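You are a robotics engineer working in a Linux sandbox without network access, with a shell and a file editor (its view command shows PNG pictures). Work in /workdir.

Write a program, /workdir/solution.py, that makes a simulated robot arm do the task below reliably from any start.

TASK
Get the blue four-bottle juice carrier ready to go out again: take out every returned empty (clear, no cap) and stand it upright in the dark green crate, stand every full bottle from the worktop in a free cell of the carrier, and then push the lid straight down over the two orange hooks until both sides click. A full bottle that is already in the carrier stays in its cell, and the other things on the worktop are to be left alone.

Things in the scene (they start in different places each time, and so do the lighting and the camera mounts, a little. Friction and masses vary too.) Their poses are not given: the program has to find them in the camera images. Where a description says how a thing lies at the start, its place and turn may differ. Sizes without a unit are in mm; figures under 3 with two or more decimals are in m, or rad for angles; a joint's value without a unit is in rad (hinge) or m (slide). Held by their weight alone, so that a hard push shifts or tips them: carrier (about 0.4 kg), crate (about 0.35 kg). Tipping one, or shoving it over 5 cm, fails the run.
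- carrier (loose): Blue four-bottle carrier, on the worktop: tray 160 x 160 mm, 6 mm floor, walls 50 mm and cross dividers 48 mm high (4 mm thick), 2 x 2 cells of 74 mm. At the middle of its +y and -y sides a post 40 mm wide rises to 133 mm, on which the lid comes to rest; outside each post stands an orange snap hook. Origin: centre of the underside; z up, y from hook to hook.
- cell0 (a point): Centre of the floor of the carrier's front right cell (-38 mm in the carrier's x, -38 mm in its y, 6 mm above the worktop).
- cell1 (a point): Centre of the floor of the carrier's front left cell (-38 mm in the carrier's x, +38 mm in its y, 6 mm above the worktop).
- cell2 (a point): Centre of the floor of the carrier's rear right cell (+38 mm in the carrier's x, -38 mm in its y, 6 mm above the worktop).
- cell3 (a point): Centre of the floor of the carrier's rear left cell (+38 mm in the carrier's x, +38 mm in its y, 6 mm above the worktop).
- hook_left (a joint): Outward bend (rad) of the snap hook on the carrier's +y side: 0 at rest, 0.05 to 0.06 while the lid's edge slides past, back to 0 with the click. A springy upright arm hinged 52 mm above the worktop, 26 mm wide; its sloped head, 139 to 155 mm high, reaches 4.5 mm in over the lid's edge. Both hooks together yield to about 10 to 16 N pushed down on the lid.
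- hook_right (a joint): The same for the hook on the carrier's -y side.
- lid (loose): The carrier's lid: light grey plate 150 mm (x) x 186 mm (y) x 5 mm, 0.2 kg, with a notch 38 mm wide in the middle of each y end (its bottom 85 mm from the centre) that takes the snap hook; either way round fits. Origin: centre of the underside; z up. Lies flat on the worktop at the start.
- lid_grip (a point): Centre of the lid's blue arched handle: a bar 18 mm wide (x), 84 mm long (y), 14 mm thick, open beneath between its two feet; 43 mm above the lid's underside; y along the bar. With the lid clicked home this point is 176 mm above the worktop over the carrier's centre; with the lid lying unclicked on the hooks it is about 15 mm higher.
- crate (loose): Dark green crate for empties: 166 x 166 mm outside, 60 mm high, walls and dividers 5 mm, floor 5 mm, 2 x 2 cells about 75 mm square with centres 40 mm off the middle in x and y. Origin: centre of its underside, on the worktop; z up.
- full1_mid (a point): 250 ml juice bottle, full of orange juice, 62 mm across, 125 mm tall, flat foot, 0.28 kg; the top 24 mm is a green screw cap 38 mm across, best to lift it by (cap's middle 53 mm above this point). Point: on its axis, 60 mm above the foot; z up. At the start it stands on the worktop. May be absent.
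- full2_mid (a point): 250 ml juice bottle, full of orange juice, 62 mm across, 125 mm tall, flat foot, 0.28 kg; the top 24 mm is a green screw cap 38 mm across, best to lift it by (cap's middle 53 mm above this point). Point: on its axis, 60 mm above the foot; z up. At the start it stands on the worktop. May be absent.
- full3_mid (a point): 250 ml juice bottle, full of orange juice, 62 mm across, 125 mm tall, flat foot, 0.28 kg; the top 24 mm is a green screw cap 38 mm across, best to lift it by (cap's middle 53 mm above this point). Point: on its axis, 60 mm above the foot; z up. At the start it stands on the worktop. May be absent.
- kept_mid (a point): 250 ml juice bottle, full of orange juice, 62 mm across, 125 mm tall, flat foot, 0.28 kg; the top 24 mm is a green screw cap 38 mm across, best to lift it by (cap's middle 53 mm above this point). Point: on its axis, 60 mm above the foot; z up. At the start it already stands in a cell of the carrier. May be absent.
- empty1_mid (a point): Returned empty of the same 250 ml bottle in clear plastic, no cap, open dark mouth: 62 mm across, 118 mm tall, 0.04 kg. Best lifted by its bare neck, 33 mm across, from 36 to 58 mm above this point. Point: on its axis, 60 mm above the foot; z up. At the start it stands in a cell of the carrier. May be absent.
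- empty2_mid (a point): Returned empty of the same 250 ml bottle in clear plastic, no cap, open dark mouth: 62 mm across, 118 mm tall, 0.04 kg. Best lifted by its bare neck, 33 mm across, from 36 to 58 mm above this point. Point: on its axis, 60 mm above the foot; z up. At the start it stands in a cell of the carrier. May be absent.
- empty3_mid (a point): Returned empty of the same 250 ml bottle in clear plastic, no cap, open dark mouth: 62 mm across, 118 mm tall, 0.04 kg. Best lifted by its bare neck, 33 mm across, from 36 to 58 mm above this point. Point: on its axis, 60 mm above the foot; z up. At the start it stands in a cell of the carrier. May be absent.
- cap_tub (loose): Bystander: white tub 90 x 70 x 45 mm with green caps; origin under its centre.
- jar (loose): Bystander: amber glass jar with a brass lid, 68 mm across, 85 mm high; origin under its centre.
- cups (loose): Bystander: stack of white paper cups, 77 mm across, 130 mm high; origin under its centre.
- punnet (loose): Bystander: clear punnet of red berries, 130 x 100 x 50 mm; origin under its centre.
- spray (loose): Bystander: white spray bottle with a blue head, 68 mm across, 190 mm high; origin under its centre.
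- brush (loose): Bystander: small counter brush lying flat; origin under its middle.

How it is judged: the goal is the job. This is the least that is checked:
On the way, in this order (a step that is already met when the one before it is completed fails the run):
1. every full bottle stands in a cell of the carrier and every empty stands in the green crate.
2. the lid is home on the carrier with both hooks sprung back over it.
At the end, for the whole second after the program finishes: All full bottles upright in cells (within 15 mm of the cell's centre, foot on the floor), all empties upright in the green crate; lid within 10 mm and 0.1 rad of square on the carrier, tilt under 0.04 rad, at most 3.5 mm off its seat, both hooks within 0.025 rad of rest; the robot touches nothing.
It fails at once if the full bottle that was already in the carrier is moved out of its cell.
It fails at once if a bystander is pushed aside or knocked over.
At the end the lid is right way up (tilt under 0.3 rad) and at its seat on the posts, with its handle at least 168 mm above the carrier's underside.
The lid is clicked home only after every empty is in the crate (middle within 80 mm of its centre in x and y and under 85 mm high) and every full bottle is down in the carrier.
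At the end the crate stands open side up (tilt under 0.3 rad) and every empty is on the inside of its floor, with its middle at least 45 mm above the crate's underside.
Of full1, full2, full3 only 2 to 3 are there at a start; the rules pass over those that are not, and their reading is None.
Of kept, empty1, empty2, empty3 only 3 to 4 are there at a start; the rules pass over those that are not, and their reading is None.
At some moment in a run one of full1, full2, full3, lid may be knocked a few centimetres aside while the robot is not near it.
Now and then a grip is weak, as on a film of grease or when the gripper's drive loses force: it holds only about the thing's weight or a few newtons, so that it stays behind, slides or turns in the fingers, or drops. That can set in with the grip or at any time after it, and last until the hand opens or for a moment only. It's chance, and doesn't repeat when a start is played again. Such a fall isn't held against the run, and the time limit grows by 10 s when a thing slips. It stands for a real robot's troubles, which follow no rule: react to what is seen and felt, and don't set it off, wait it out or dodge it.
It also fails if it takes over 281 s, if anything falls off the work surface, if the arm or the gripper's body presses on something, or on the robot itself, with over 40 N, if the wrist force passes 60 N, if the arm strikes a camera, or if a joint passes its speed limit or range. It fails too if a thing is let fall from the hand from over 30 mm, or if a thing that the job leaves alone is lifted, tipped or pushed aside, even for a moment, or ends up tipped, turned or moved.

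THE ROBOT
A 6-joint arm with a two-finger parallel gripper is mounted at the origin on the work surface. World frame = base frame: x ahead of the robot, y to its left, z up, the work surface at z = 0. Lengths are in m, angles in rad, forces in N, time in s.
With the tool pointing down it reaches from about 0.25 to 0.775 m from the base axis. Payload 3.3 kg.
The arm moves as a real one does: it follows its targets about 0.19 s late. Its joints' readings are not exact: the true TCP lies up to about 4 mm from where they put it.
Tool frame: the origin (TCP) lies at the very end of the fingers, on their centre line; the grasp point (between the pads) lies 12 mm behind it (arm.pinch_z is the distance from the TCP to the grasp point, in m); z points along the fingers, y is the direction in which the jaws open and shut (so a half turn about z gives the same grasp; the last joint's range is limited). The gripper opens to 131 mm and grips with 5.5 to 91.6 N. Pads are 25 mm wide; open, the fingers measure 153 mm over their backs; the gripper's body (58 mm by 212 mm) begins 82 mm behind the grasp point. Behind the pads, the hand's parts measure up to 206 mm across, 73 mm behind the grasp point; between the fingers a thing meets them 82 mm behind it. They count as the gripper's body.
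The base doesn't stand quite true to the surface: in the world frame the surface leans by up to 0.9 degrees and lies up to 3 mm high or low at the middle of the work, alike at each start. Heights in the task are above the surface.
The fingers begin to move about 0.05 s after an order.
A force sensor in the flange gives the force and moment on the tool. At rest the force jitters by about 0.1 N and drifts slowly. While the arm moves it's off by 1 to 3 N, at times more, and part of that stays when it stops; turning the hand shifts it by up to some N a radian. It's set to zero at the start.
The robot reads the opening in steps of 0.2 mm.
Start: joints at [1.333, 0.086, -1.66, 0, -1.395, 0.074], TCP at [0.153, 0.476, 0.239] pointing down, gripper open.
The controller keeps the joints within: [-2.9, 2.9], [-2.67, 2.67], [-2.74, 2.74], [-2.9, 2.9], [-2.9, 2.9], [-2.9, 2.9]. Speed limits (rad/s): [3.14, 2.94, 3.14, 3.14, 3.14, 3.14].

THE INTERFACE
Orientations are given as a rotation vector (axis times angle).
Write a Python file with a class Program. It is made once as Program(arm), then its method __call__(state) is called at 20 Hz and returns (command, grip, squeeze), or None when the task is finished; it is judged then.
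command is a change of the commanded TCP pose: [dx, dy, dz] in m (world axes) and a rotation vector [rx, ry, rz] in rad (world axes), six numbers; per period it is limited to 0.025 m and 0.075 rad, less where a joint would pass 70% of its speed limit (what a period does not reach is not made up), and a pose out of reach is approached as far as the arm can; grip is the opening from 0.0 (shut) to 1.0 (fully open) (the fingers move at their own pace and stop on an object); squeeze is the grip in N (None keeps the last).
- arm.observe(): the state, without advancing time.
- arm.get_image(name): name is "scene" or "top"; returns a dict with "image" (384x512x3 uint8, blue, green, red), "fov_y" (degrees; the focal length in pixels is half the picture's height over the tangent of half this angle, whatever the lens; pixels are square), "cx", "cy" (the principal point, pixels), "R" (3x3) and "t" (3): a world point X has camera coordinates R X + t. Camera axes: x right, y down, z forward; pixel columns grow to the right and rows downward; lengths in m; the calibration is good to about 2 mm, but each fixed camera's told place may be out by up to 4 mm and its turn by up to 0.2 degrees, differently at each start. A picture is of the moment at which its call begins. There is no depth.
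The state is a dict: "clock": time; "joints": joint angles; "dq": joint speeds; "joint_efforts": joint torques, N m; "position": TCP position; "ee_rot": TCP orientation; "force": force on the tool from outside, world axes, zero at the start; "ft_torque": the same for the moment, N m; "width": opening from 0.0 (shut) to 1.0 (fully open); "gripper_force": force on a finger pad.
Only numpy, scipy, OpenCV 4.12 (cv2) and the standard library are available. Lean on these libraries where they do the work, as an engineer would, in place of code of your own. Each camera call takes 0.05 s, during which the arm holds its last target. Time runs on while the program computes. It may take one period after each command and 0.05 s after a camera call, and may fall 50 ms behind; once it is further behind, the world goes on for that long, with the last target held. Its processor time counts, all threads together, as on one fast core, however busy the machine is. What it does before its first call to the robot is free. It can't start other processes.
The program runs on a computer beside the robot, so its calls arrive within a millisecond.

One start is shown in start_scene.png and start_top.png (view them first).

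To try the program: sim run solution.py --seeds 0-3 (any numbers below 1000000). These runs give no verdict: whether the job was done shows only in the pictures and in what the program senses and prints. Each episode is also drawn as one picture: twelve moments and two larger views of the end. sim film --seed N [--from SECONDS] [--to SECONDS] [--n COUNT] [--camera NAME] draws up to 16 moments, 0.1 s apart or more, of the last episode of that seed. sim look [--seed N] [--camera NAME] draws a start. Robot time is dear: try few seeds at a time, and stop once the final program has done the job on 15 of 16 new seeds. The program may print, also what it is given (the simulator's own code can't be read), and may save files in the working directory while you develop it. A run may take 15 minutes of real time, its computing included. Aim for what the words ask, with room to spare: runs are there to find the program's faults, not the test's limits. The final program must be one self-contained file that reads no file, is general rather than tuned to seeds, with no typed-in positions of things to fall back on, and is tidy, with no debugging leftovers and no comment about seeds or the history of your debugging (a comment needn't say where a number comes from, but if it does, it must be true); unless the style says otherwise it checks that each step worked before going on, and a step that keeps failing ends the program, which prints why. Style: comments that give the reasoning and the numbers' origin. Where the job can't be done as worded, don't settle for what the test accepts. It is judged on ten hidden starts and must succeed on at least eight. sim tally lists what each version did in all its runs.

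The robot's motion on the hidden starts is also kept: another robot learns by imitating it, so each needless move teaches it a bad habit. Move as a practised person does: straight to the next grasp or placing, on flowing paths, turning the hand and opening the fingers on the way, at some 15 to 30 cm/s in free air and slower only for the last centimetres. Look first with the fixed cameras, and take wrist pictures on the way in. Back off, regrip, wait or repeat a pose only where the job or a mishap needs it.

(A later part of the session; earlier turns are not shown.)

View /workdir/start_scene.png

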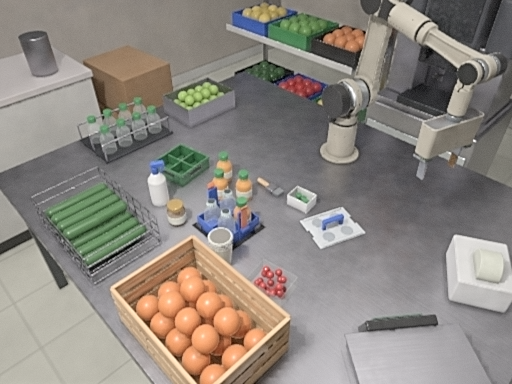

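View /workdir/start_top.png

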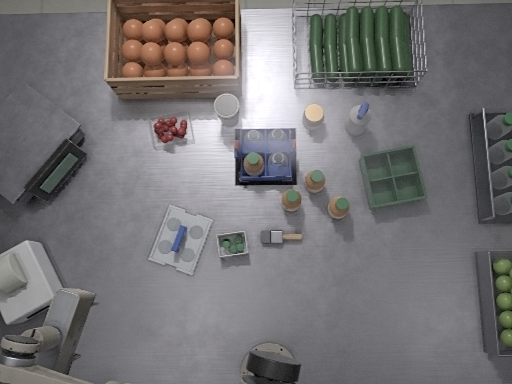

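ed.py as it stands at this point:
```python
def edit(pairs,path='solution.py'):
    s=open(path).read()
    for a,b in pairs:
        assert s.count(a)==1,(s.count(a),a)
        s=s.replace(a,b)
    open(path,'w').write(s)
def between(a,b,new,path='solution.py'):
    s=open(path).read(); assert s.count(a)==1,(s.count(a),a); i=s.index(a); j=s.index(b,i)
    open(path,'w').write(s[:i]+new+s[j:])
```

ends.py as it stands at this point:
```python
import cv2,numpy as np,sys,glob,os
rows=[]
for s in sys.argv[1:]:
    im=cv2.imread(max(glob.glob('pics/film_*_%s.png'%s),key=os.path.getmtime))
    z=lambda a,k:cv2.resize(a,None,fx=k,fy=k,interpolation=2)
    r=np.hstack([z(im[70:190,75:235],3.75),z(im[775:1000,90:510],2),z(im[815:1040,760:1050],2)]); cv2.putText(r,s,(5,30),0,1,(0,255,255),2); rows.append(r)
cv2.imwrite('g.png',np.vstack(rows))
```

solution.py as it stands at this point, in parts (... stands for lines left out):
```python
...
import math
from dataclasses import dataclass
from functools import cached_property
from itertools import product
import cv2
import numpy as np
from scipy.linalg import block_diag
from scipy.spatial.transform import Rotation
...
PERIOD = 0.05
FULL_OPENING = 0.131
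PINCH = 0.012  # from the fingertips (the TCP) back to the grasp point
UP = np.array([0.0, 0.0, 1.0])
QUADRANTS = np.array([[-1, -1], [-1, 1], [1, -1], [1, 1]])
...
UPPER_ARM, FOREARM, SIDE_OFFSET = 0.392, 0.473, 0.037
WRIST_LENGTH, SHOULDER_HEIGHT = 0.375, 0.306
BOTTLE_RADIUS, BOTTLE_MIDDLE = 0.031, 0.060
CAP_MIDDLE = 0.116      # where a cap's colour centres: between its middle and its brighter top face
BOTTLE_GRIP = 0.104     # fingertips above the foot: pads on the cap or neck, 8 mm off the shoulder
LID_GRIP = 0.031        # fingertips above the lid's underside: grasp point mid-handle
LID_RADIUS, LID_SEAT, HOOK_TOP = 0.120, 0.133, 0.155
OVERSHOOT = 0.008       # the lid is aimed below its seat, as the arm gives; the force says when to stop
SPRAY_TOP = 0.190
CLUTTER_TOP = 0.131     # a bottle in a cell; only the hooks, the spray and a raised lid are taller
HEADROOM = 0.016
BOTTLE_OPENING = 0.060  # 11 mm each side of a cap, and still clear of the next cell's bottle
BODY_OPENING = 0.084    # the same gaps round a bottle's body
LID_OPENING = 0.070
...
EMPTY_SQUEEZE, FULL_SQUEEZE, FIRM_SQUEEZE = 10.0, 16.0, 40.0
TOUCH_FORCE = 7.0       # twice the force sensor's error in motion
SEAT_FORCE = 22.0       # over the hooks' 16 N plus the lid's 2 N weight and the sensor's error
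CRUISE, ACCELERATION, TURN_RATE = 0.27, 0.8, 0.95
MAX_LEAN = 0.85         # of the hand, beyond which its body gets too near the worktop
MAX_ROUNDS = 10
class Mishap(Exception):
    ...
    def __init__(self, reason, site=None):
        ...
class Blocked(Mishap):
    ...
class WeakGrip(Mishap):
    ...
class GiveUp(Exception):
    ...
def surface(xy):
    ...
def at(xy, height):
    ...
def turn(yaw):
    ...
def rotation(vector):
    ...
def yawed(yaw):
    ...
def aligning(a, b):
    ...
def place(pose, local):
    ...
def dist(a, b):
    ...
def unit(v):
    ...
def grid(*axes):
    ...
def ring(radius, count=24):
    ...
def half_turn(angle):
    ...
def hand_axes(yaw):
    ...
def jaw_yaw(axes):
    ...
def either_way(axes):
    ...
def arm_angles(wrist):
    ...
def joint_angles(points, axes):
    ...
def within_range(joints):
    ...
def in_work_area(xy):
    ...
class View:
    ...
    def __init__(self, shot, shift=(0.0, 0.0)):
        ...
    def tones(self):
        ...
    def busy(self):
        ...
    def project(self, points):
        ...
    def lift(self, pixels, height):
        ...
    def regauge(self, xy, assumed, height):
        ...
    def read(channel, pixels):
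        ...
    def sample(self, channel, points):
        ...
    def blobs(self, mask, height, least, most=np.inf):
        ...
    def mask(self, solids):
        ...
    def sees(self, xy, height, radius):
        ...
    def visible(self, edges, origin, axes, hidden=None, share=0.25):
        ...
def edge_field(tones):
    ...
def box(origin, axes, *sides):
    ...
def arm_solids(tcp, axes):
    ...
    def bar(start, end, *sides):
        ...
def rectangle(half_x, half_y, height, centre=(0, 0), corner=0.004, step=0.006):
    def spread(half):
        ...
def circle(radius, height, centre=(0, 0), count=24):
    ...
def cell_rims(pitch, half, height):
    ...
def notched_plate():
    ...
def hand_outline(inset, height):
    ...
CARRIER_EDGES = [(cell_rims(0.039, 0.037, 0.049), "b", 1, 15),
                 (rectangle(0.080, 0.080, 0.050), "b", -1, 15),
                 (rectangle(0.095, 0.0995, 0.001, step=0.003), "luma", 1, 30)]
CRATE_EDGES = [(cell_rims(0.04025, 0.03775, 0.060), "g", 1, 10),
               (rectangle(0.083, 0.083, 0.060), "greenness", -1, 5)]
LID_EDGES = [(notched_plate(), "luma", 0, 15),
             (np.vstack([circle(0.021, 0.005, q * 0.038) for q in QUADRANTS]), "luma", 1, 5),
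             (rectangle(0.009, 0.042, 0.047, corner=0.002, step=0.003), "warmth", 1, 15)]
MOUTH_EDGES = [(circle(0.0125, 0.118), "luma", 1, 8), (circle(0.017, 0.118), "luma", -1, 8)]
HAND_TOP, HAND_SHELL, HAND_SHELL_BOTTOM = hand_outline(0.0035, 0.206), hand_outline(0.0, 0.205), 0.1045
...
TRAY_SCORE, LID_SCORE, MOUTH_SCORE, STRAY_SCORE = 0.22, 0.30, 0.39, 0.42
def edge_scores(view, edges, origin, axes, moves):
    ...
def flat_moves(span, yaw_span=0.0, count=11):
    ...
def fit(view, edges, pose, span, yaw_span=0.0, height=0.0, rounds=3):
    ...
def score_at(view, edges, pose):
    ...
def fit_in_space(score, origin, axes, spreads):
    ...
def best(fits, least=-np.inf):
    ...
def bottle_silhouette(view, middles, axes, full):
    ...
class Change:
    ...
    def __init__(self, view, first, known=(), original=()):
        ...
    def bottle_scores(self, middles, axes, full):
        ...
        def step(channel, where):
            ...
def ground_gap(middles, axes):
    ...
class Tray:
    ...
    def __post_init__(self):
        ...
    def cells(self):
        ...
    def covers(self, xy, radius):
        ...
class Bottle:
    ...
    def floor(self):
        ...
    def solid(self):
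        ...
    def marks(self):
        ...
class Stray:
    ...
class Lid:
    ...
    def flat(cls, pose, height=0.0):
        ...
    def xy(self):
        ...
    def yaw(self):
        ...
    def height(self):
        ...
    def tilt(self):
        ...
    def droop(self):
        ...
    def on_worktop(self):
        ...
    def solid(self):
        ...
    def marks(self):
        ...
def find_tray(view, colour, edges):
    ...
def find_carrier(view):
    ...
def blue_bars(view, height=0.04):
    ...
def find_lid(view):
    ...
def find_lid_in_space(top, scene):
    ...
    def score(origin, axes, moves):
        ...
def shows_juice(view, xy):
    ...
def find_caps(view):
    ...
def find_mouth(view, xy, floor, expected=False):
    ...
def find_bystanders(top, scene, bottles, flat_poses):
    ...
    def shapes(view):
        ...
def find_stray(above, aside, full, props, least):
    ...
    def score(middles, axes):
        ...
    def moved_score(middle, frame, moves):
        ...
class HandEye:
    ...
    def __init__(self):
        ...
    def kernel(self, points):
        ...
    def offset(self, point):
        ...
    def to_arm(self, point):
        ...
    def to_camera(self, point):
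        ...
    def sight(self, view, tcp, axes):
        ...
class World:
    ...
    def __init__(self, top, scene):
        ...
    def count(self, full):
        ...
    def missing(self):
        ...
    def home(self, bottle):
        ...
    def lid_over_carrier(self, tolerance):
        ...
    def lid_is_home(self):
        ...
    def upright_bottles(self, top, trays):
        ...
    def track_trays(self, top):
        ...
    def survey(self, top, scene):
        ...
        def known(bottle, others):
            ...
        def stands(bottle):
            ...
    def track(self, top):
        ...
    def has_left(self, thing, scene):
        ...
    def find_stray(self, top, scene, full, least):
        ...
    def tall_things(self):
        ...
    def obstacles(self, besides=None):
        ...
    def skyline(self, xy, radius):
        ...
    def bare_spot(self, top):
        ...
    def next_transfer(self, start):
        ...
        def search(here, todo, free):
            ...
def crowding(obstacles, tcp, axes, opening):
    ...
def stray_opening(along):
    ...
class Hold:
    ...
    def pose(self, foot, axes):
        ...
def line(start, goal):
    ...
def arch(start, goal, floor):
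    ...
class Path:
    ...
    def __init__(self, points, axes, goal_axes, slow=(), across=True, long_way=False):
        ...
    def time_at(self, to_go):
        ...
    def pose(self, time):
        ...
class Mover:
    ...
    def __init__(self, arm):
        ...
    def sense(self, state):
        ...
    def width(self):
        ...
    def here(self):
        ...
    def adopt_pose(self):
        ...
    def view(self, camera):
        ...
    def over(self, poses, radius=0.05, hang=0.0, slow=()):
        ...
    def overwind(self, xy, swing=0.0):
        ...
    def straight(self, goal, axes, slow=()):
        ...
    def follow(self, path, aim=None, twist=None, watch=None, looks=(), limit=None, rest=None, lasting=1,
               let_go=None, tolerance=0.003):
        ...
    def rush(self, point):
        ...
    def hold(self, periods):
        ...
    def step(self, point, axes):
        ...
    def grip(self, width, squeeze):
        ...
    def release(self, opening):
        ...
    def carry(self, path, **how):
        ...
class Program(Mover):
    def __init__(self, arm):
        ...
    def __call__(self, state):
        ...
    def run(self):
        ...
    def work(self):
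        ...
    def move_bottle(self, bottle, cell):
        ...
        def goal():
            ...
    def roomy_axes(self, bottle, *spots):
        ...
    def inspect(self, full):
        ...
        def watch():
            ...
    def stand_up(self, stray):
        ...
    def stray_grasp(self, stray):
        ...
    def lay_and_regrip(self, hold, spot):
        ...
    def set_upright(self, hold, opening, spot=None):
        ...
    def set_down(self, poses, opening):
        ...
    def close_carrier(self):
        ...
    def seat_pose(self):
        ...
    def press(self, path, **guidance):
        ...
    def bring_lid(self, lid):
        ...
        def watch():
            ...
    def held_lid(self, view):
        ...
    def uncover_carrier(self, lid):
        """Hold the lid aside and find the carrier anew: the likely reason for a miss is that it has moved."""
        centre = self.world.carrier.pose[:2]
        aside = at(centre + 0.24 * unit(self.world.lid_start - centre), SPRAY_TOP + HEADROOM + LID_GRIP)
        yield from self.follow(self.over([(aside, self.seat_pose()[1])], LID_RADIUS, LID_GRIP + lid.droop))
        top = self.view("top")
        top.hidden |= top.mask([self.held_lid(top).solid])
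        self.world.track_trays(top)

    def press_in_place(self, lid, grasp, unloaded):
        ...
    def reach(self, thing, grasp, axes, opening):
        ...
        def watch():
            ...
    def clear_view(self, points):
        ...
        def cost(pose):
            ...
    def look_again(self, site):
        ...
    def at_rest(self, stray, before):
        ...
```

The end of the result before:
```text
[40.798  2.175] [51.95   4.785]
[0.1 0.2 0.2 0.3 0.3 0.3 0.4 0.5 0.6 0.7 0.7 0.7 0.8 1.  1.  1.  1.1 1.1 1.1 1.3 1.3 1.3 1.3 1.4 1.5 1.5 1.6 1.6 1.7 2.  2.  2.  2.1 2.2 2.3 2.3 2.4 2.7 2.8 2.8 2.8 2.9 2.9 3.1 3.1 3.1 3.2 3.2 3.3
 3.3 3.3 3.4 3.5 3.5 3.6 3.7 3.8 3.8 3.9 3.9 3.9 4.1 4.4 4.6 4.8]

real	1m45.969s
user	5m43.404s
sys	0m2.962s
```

```bash
cd /workdir && cat > e105.py <<'EOF'
from ed import *
edit([
("""        yield from self.follow(self.over([(aside, self.seat_pose()[1])], LID_RADIUS, LID_GRIP + lid.droop))
""","""        axes = hand_axes(jaw_yaw(self.axes) + self.overwind(aside))
        yield from self.follow(self.over([(aside, axes)], LID_RADIUS, LID_GRIP + lid.droop))
"""),
])
EOF
python3 e105.py; cp solution.py v4.py; sim run solution.py --seeds 310-313 | grep -v -e drawn -e printed: | sed 's/peaks (forces.*limit): //'; python3 ends.py 310 311 312 313
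```

View /workdir/g.png

```text
seed 310: ran (42.98 s, 0.28 s of it while the program computed)
  {'wrist_N': 28.67, 'joint_speed': 0.24}
    done: the bottles are exchanged and the lid is seen to be home
seed 311: ran (45.09 s, 0.29 s of it while the program computed)
  {'wrist_N': 27.99, 'joint_speed': 0.25}
    done: the bottles are exchanged and the lid is seen to be home
seed 312: ran (53.44 s, 0.39 s of it while the program computed)
  {'wrist_N': 28.91, 'joint_speed': 0.27}
    10.9 s: it slipped out of the fingers
    done: the bottles are exchanged and the lid is seen to be home
seed 313: ran (43.98 s, 0.47 s of it while the program computed)
  {'wrist_N': 27.0, 'joint_speed': 0.35}
    3.4 s: the grip has gone weak
    done: the bottles are exchanged and the lid is seen to be home
4 run
```

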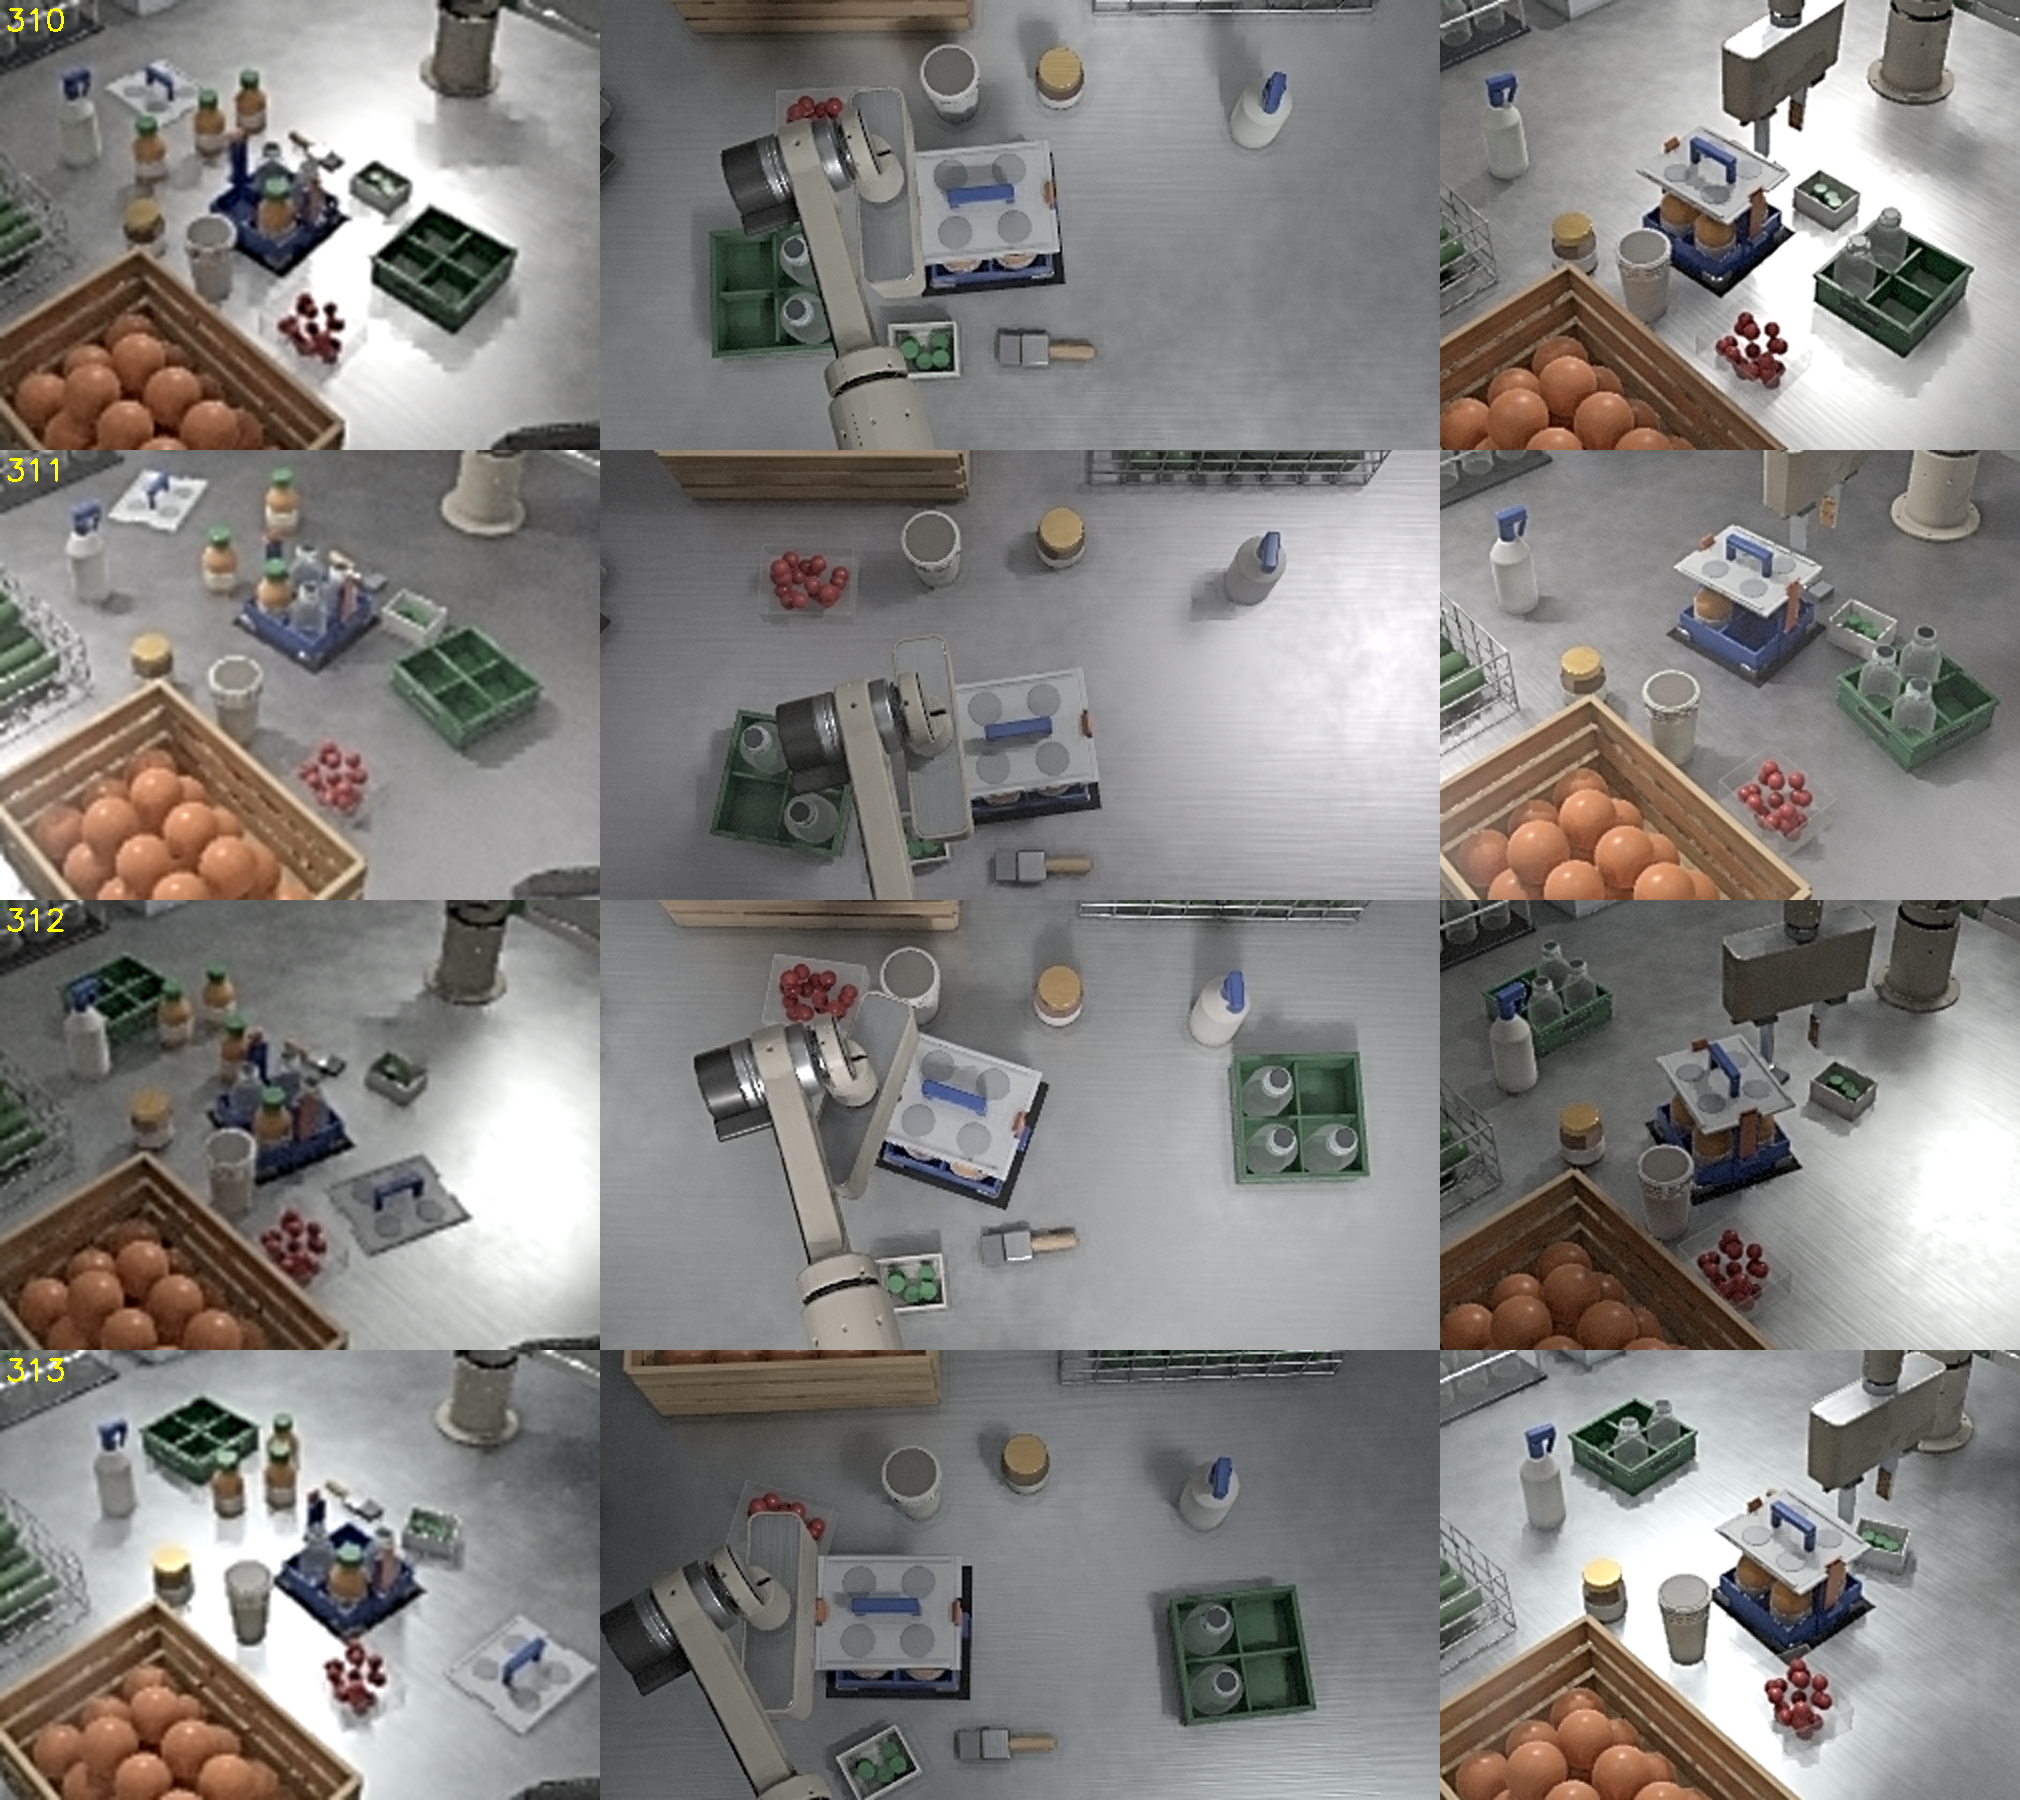

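```bash
cd /workdir && sim run solution.py --seeds 314-317 | grep -v -e drawn -e printed: | sed 's/peaks (forces.*limit): //'; python3 ends.py 314 315 316 317
```

View /workdir/g.png

```text
seed 314: ran (45.66 s, 0.36 s of it while the program computed)
  {'wrist_N': 28.58, 'joint_speed': 0.35}
    done: the bottles are exchanged and the lid is seen to be home
seed 315: ran (52.23 s, 0.38 s of it while the program computed)
  {'wrist_N': 28.71, 'joint_speed': 0.37}
    25.1 s: the grip has gone weak
    26.4 s: it slipped out of the fingers
    done: the bottles are exchanged and the lid is seen to be home
seed 316: ran (51.35 s, 0.3 s of it while the program computed)
  {'wrist_N': 28.48, 'joint_speed': 0.21}
    done: the bottles are exchanged and the lid is seen to be home
seed 317: ran (43.11 s, 0.41 s of it while the program computed)
  {'wrist_N': 30.85, 'joint_speed': 0.26}
    done: the bottles are exchanged and the lid is seen to be home
4 run
```

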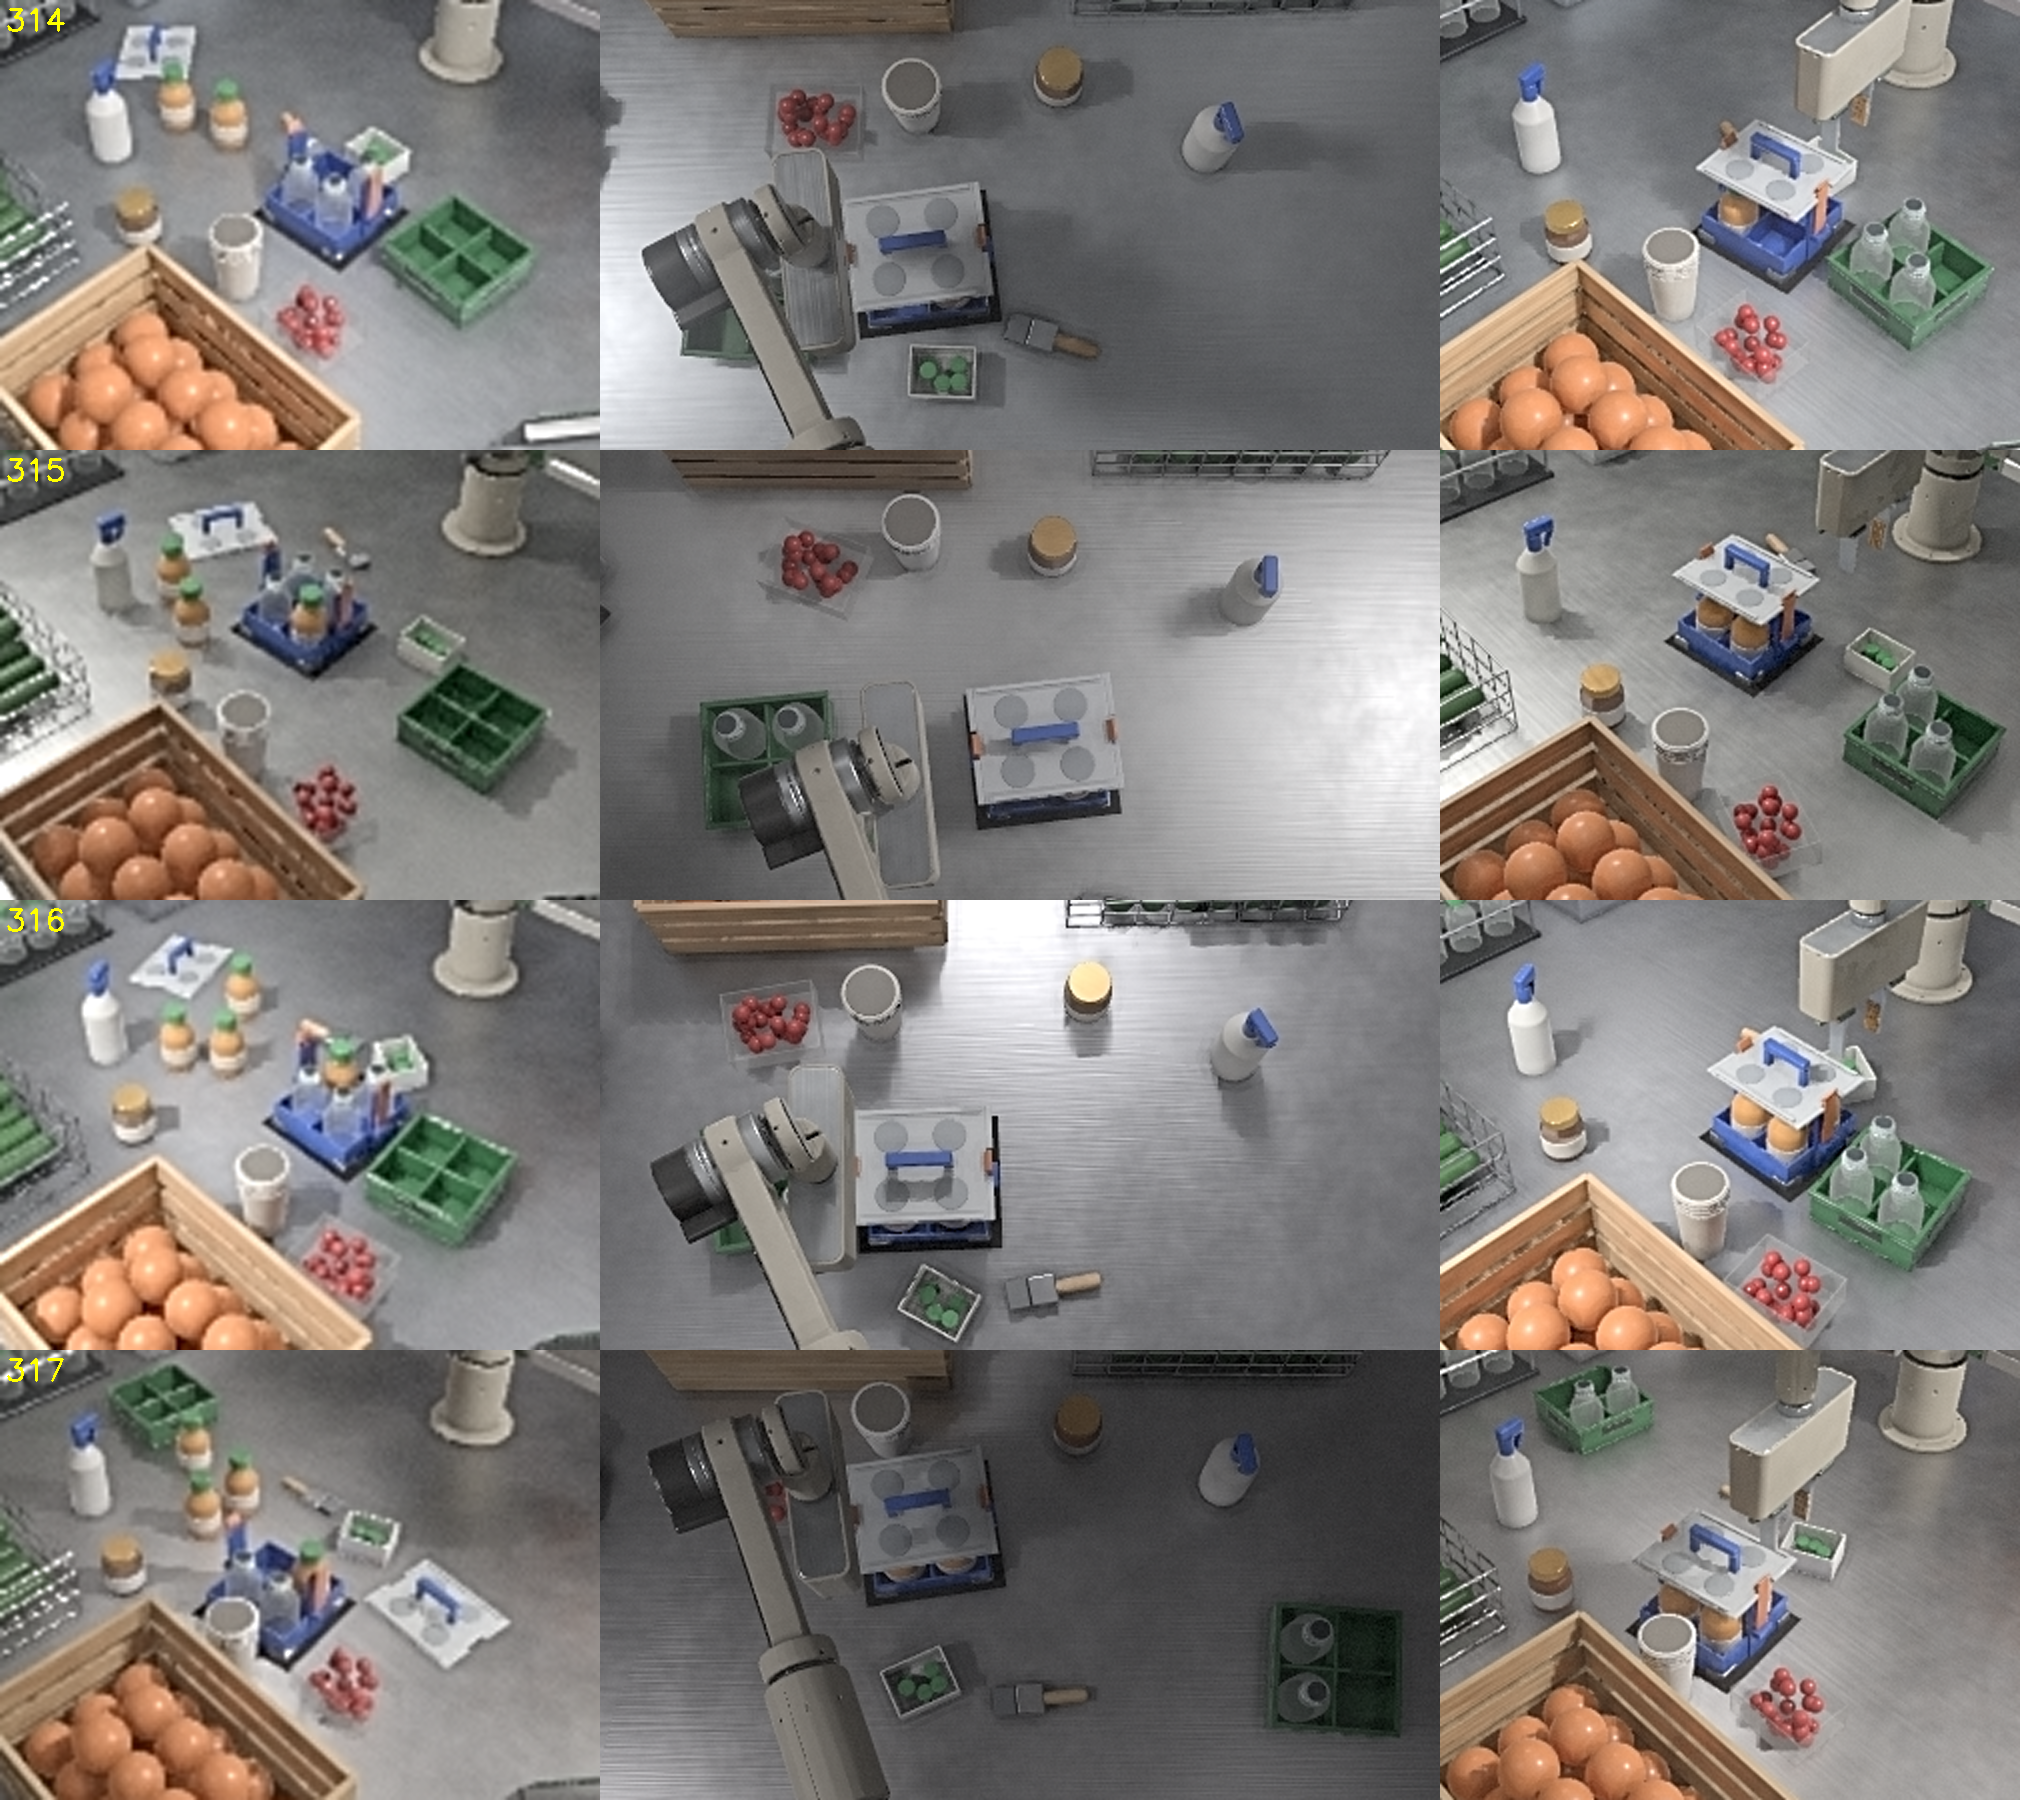

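```bash
cd /workdir && sim run solution.py --seeds 318-321 | grep -v -e drawn -e printed: | sed 's/peaks (forces.*limit): //'; python3 ends.py 318 319 320 321
```

View /workdir/g.png

```text
seed 318: ran (57.75 s, 0.4 s of it while the program computed)
  {'wrist_N': 21.2, 'joint_speed': 0.26}
    39.1 s: it slipped out of the fingers
    done: the bottles are exchanged and the lid is seen to be home
seed 319: ran (44.18 s, 0.48 s of it while the program computed)
  {'wrist_N': 29.65, 'joint_speed': 0.29}
    done: the bottles are exchanged and the lid is seen to be home
seed 320: ran (54.53 s, 0.38 s of it while the program computed)
  {'wrist_N': 30.4, 'joint_speed': 0.3}
    done: the bottles are exchanged and the lid is seen to be home
seed 321: ran (42.26 s, 0.26 s of it while the program computed)
  {'wrist_N': 27.78, 'joint_speed': 0.24}
    15.3 s: the grip has gone weak
    done: the bottles are exchanged and the lid is seen to be home
4 run
```

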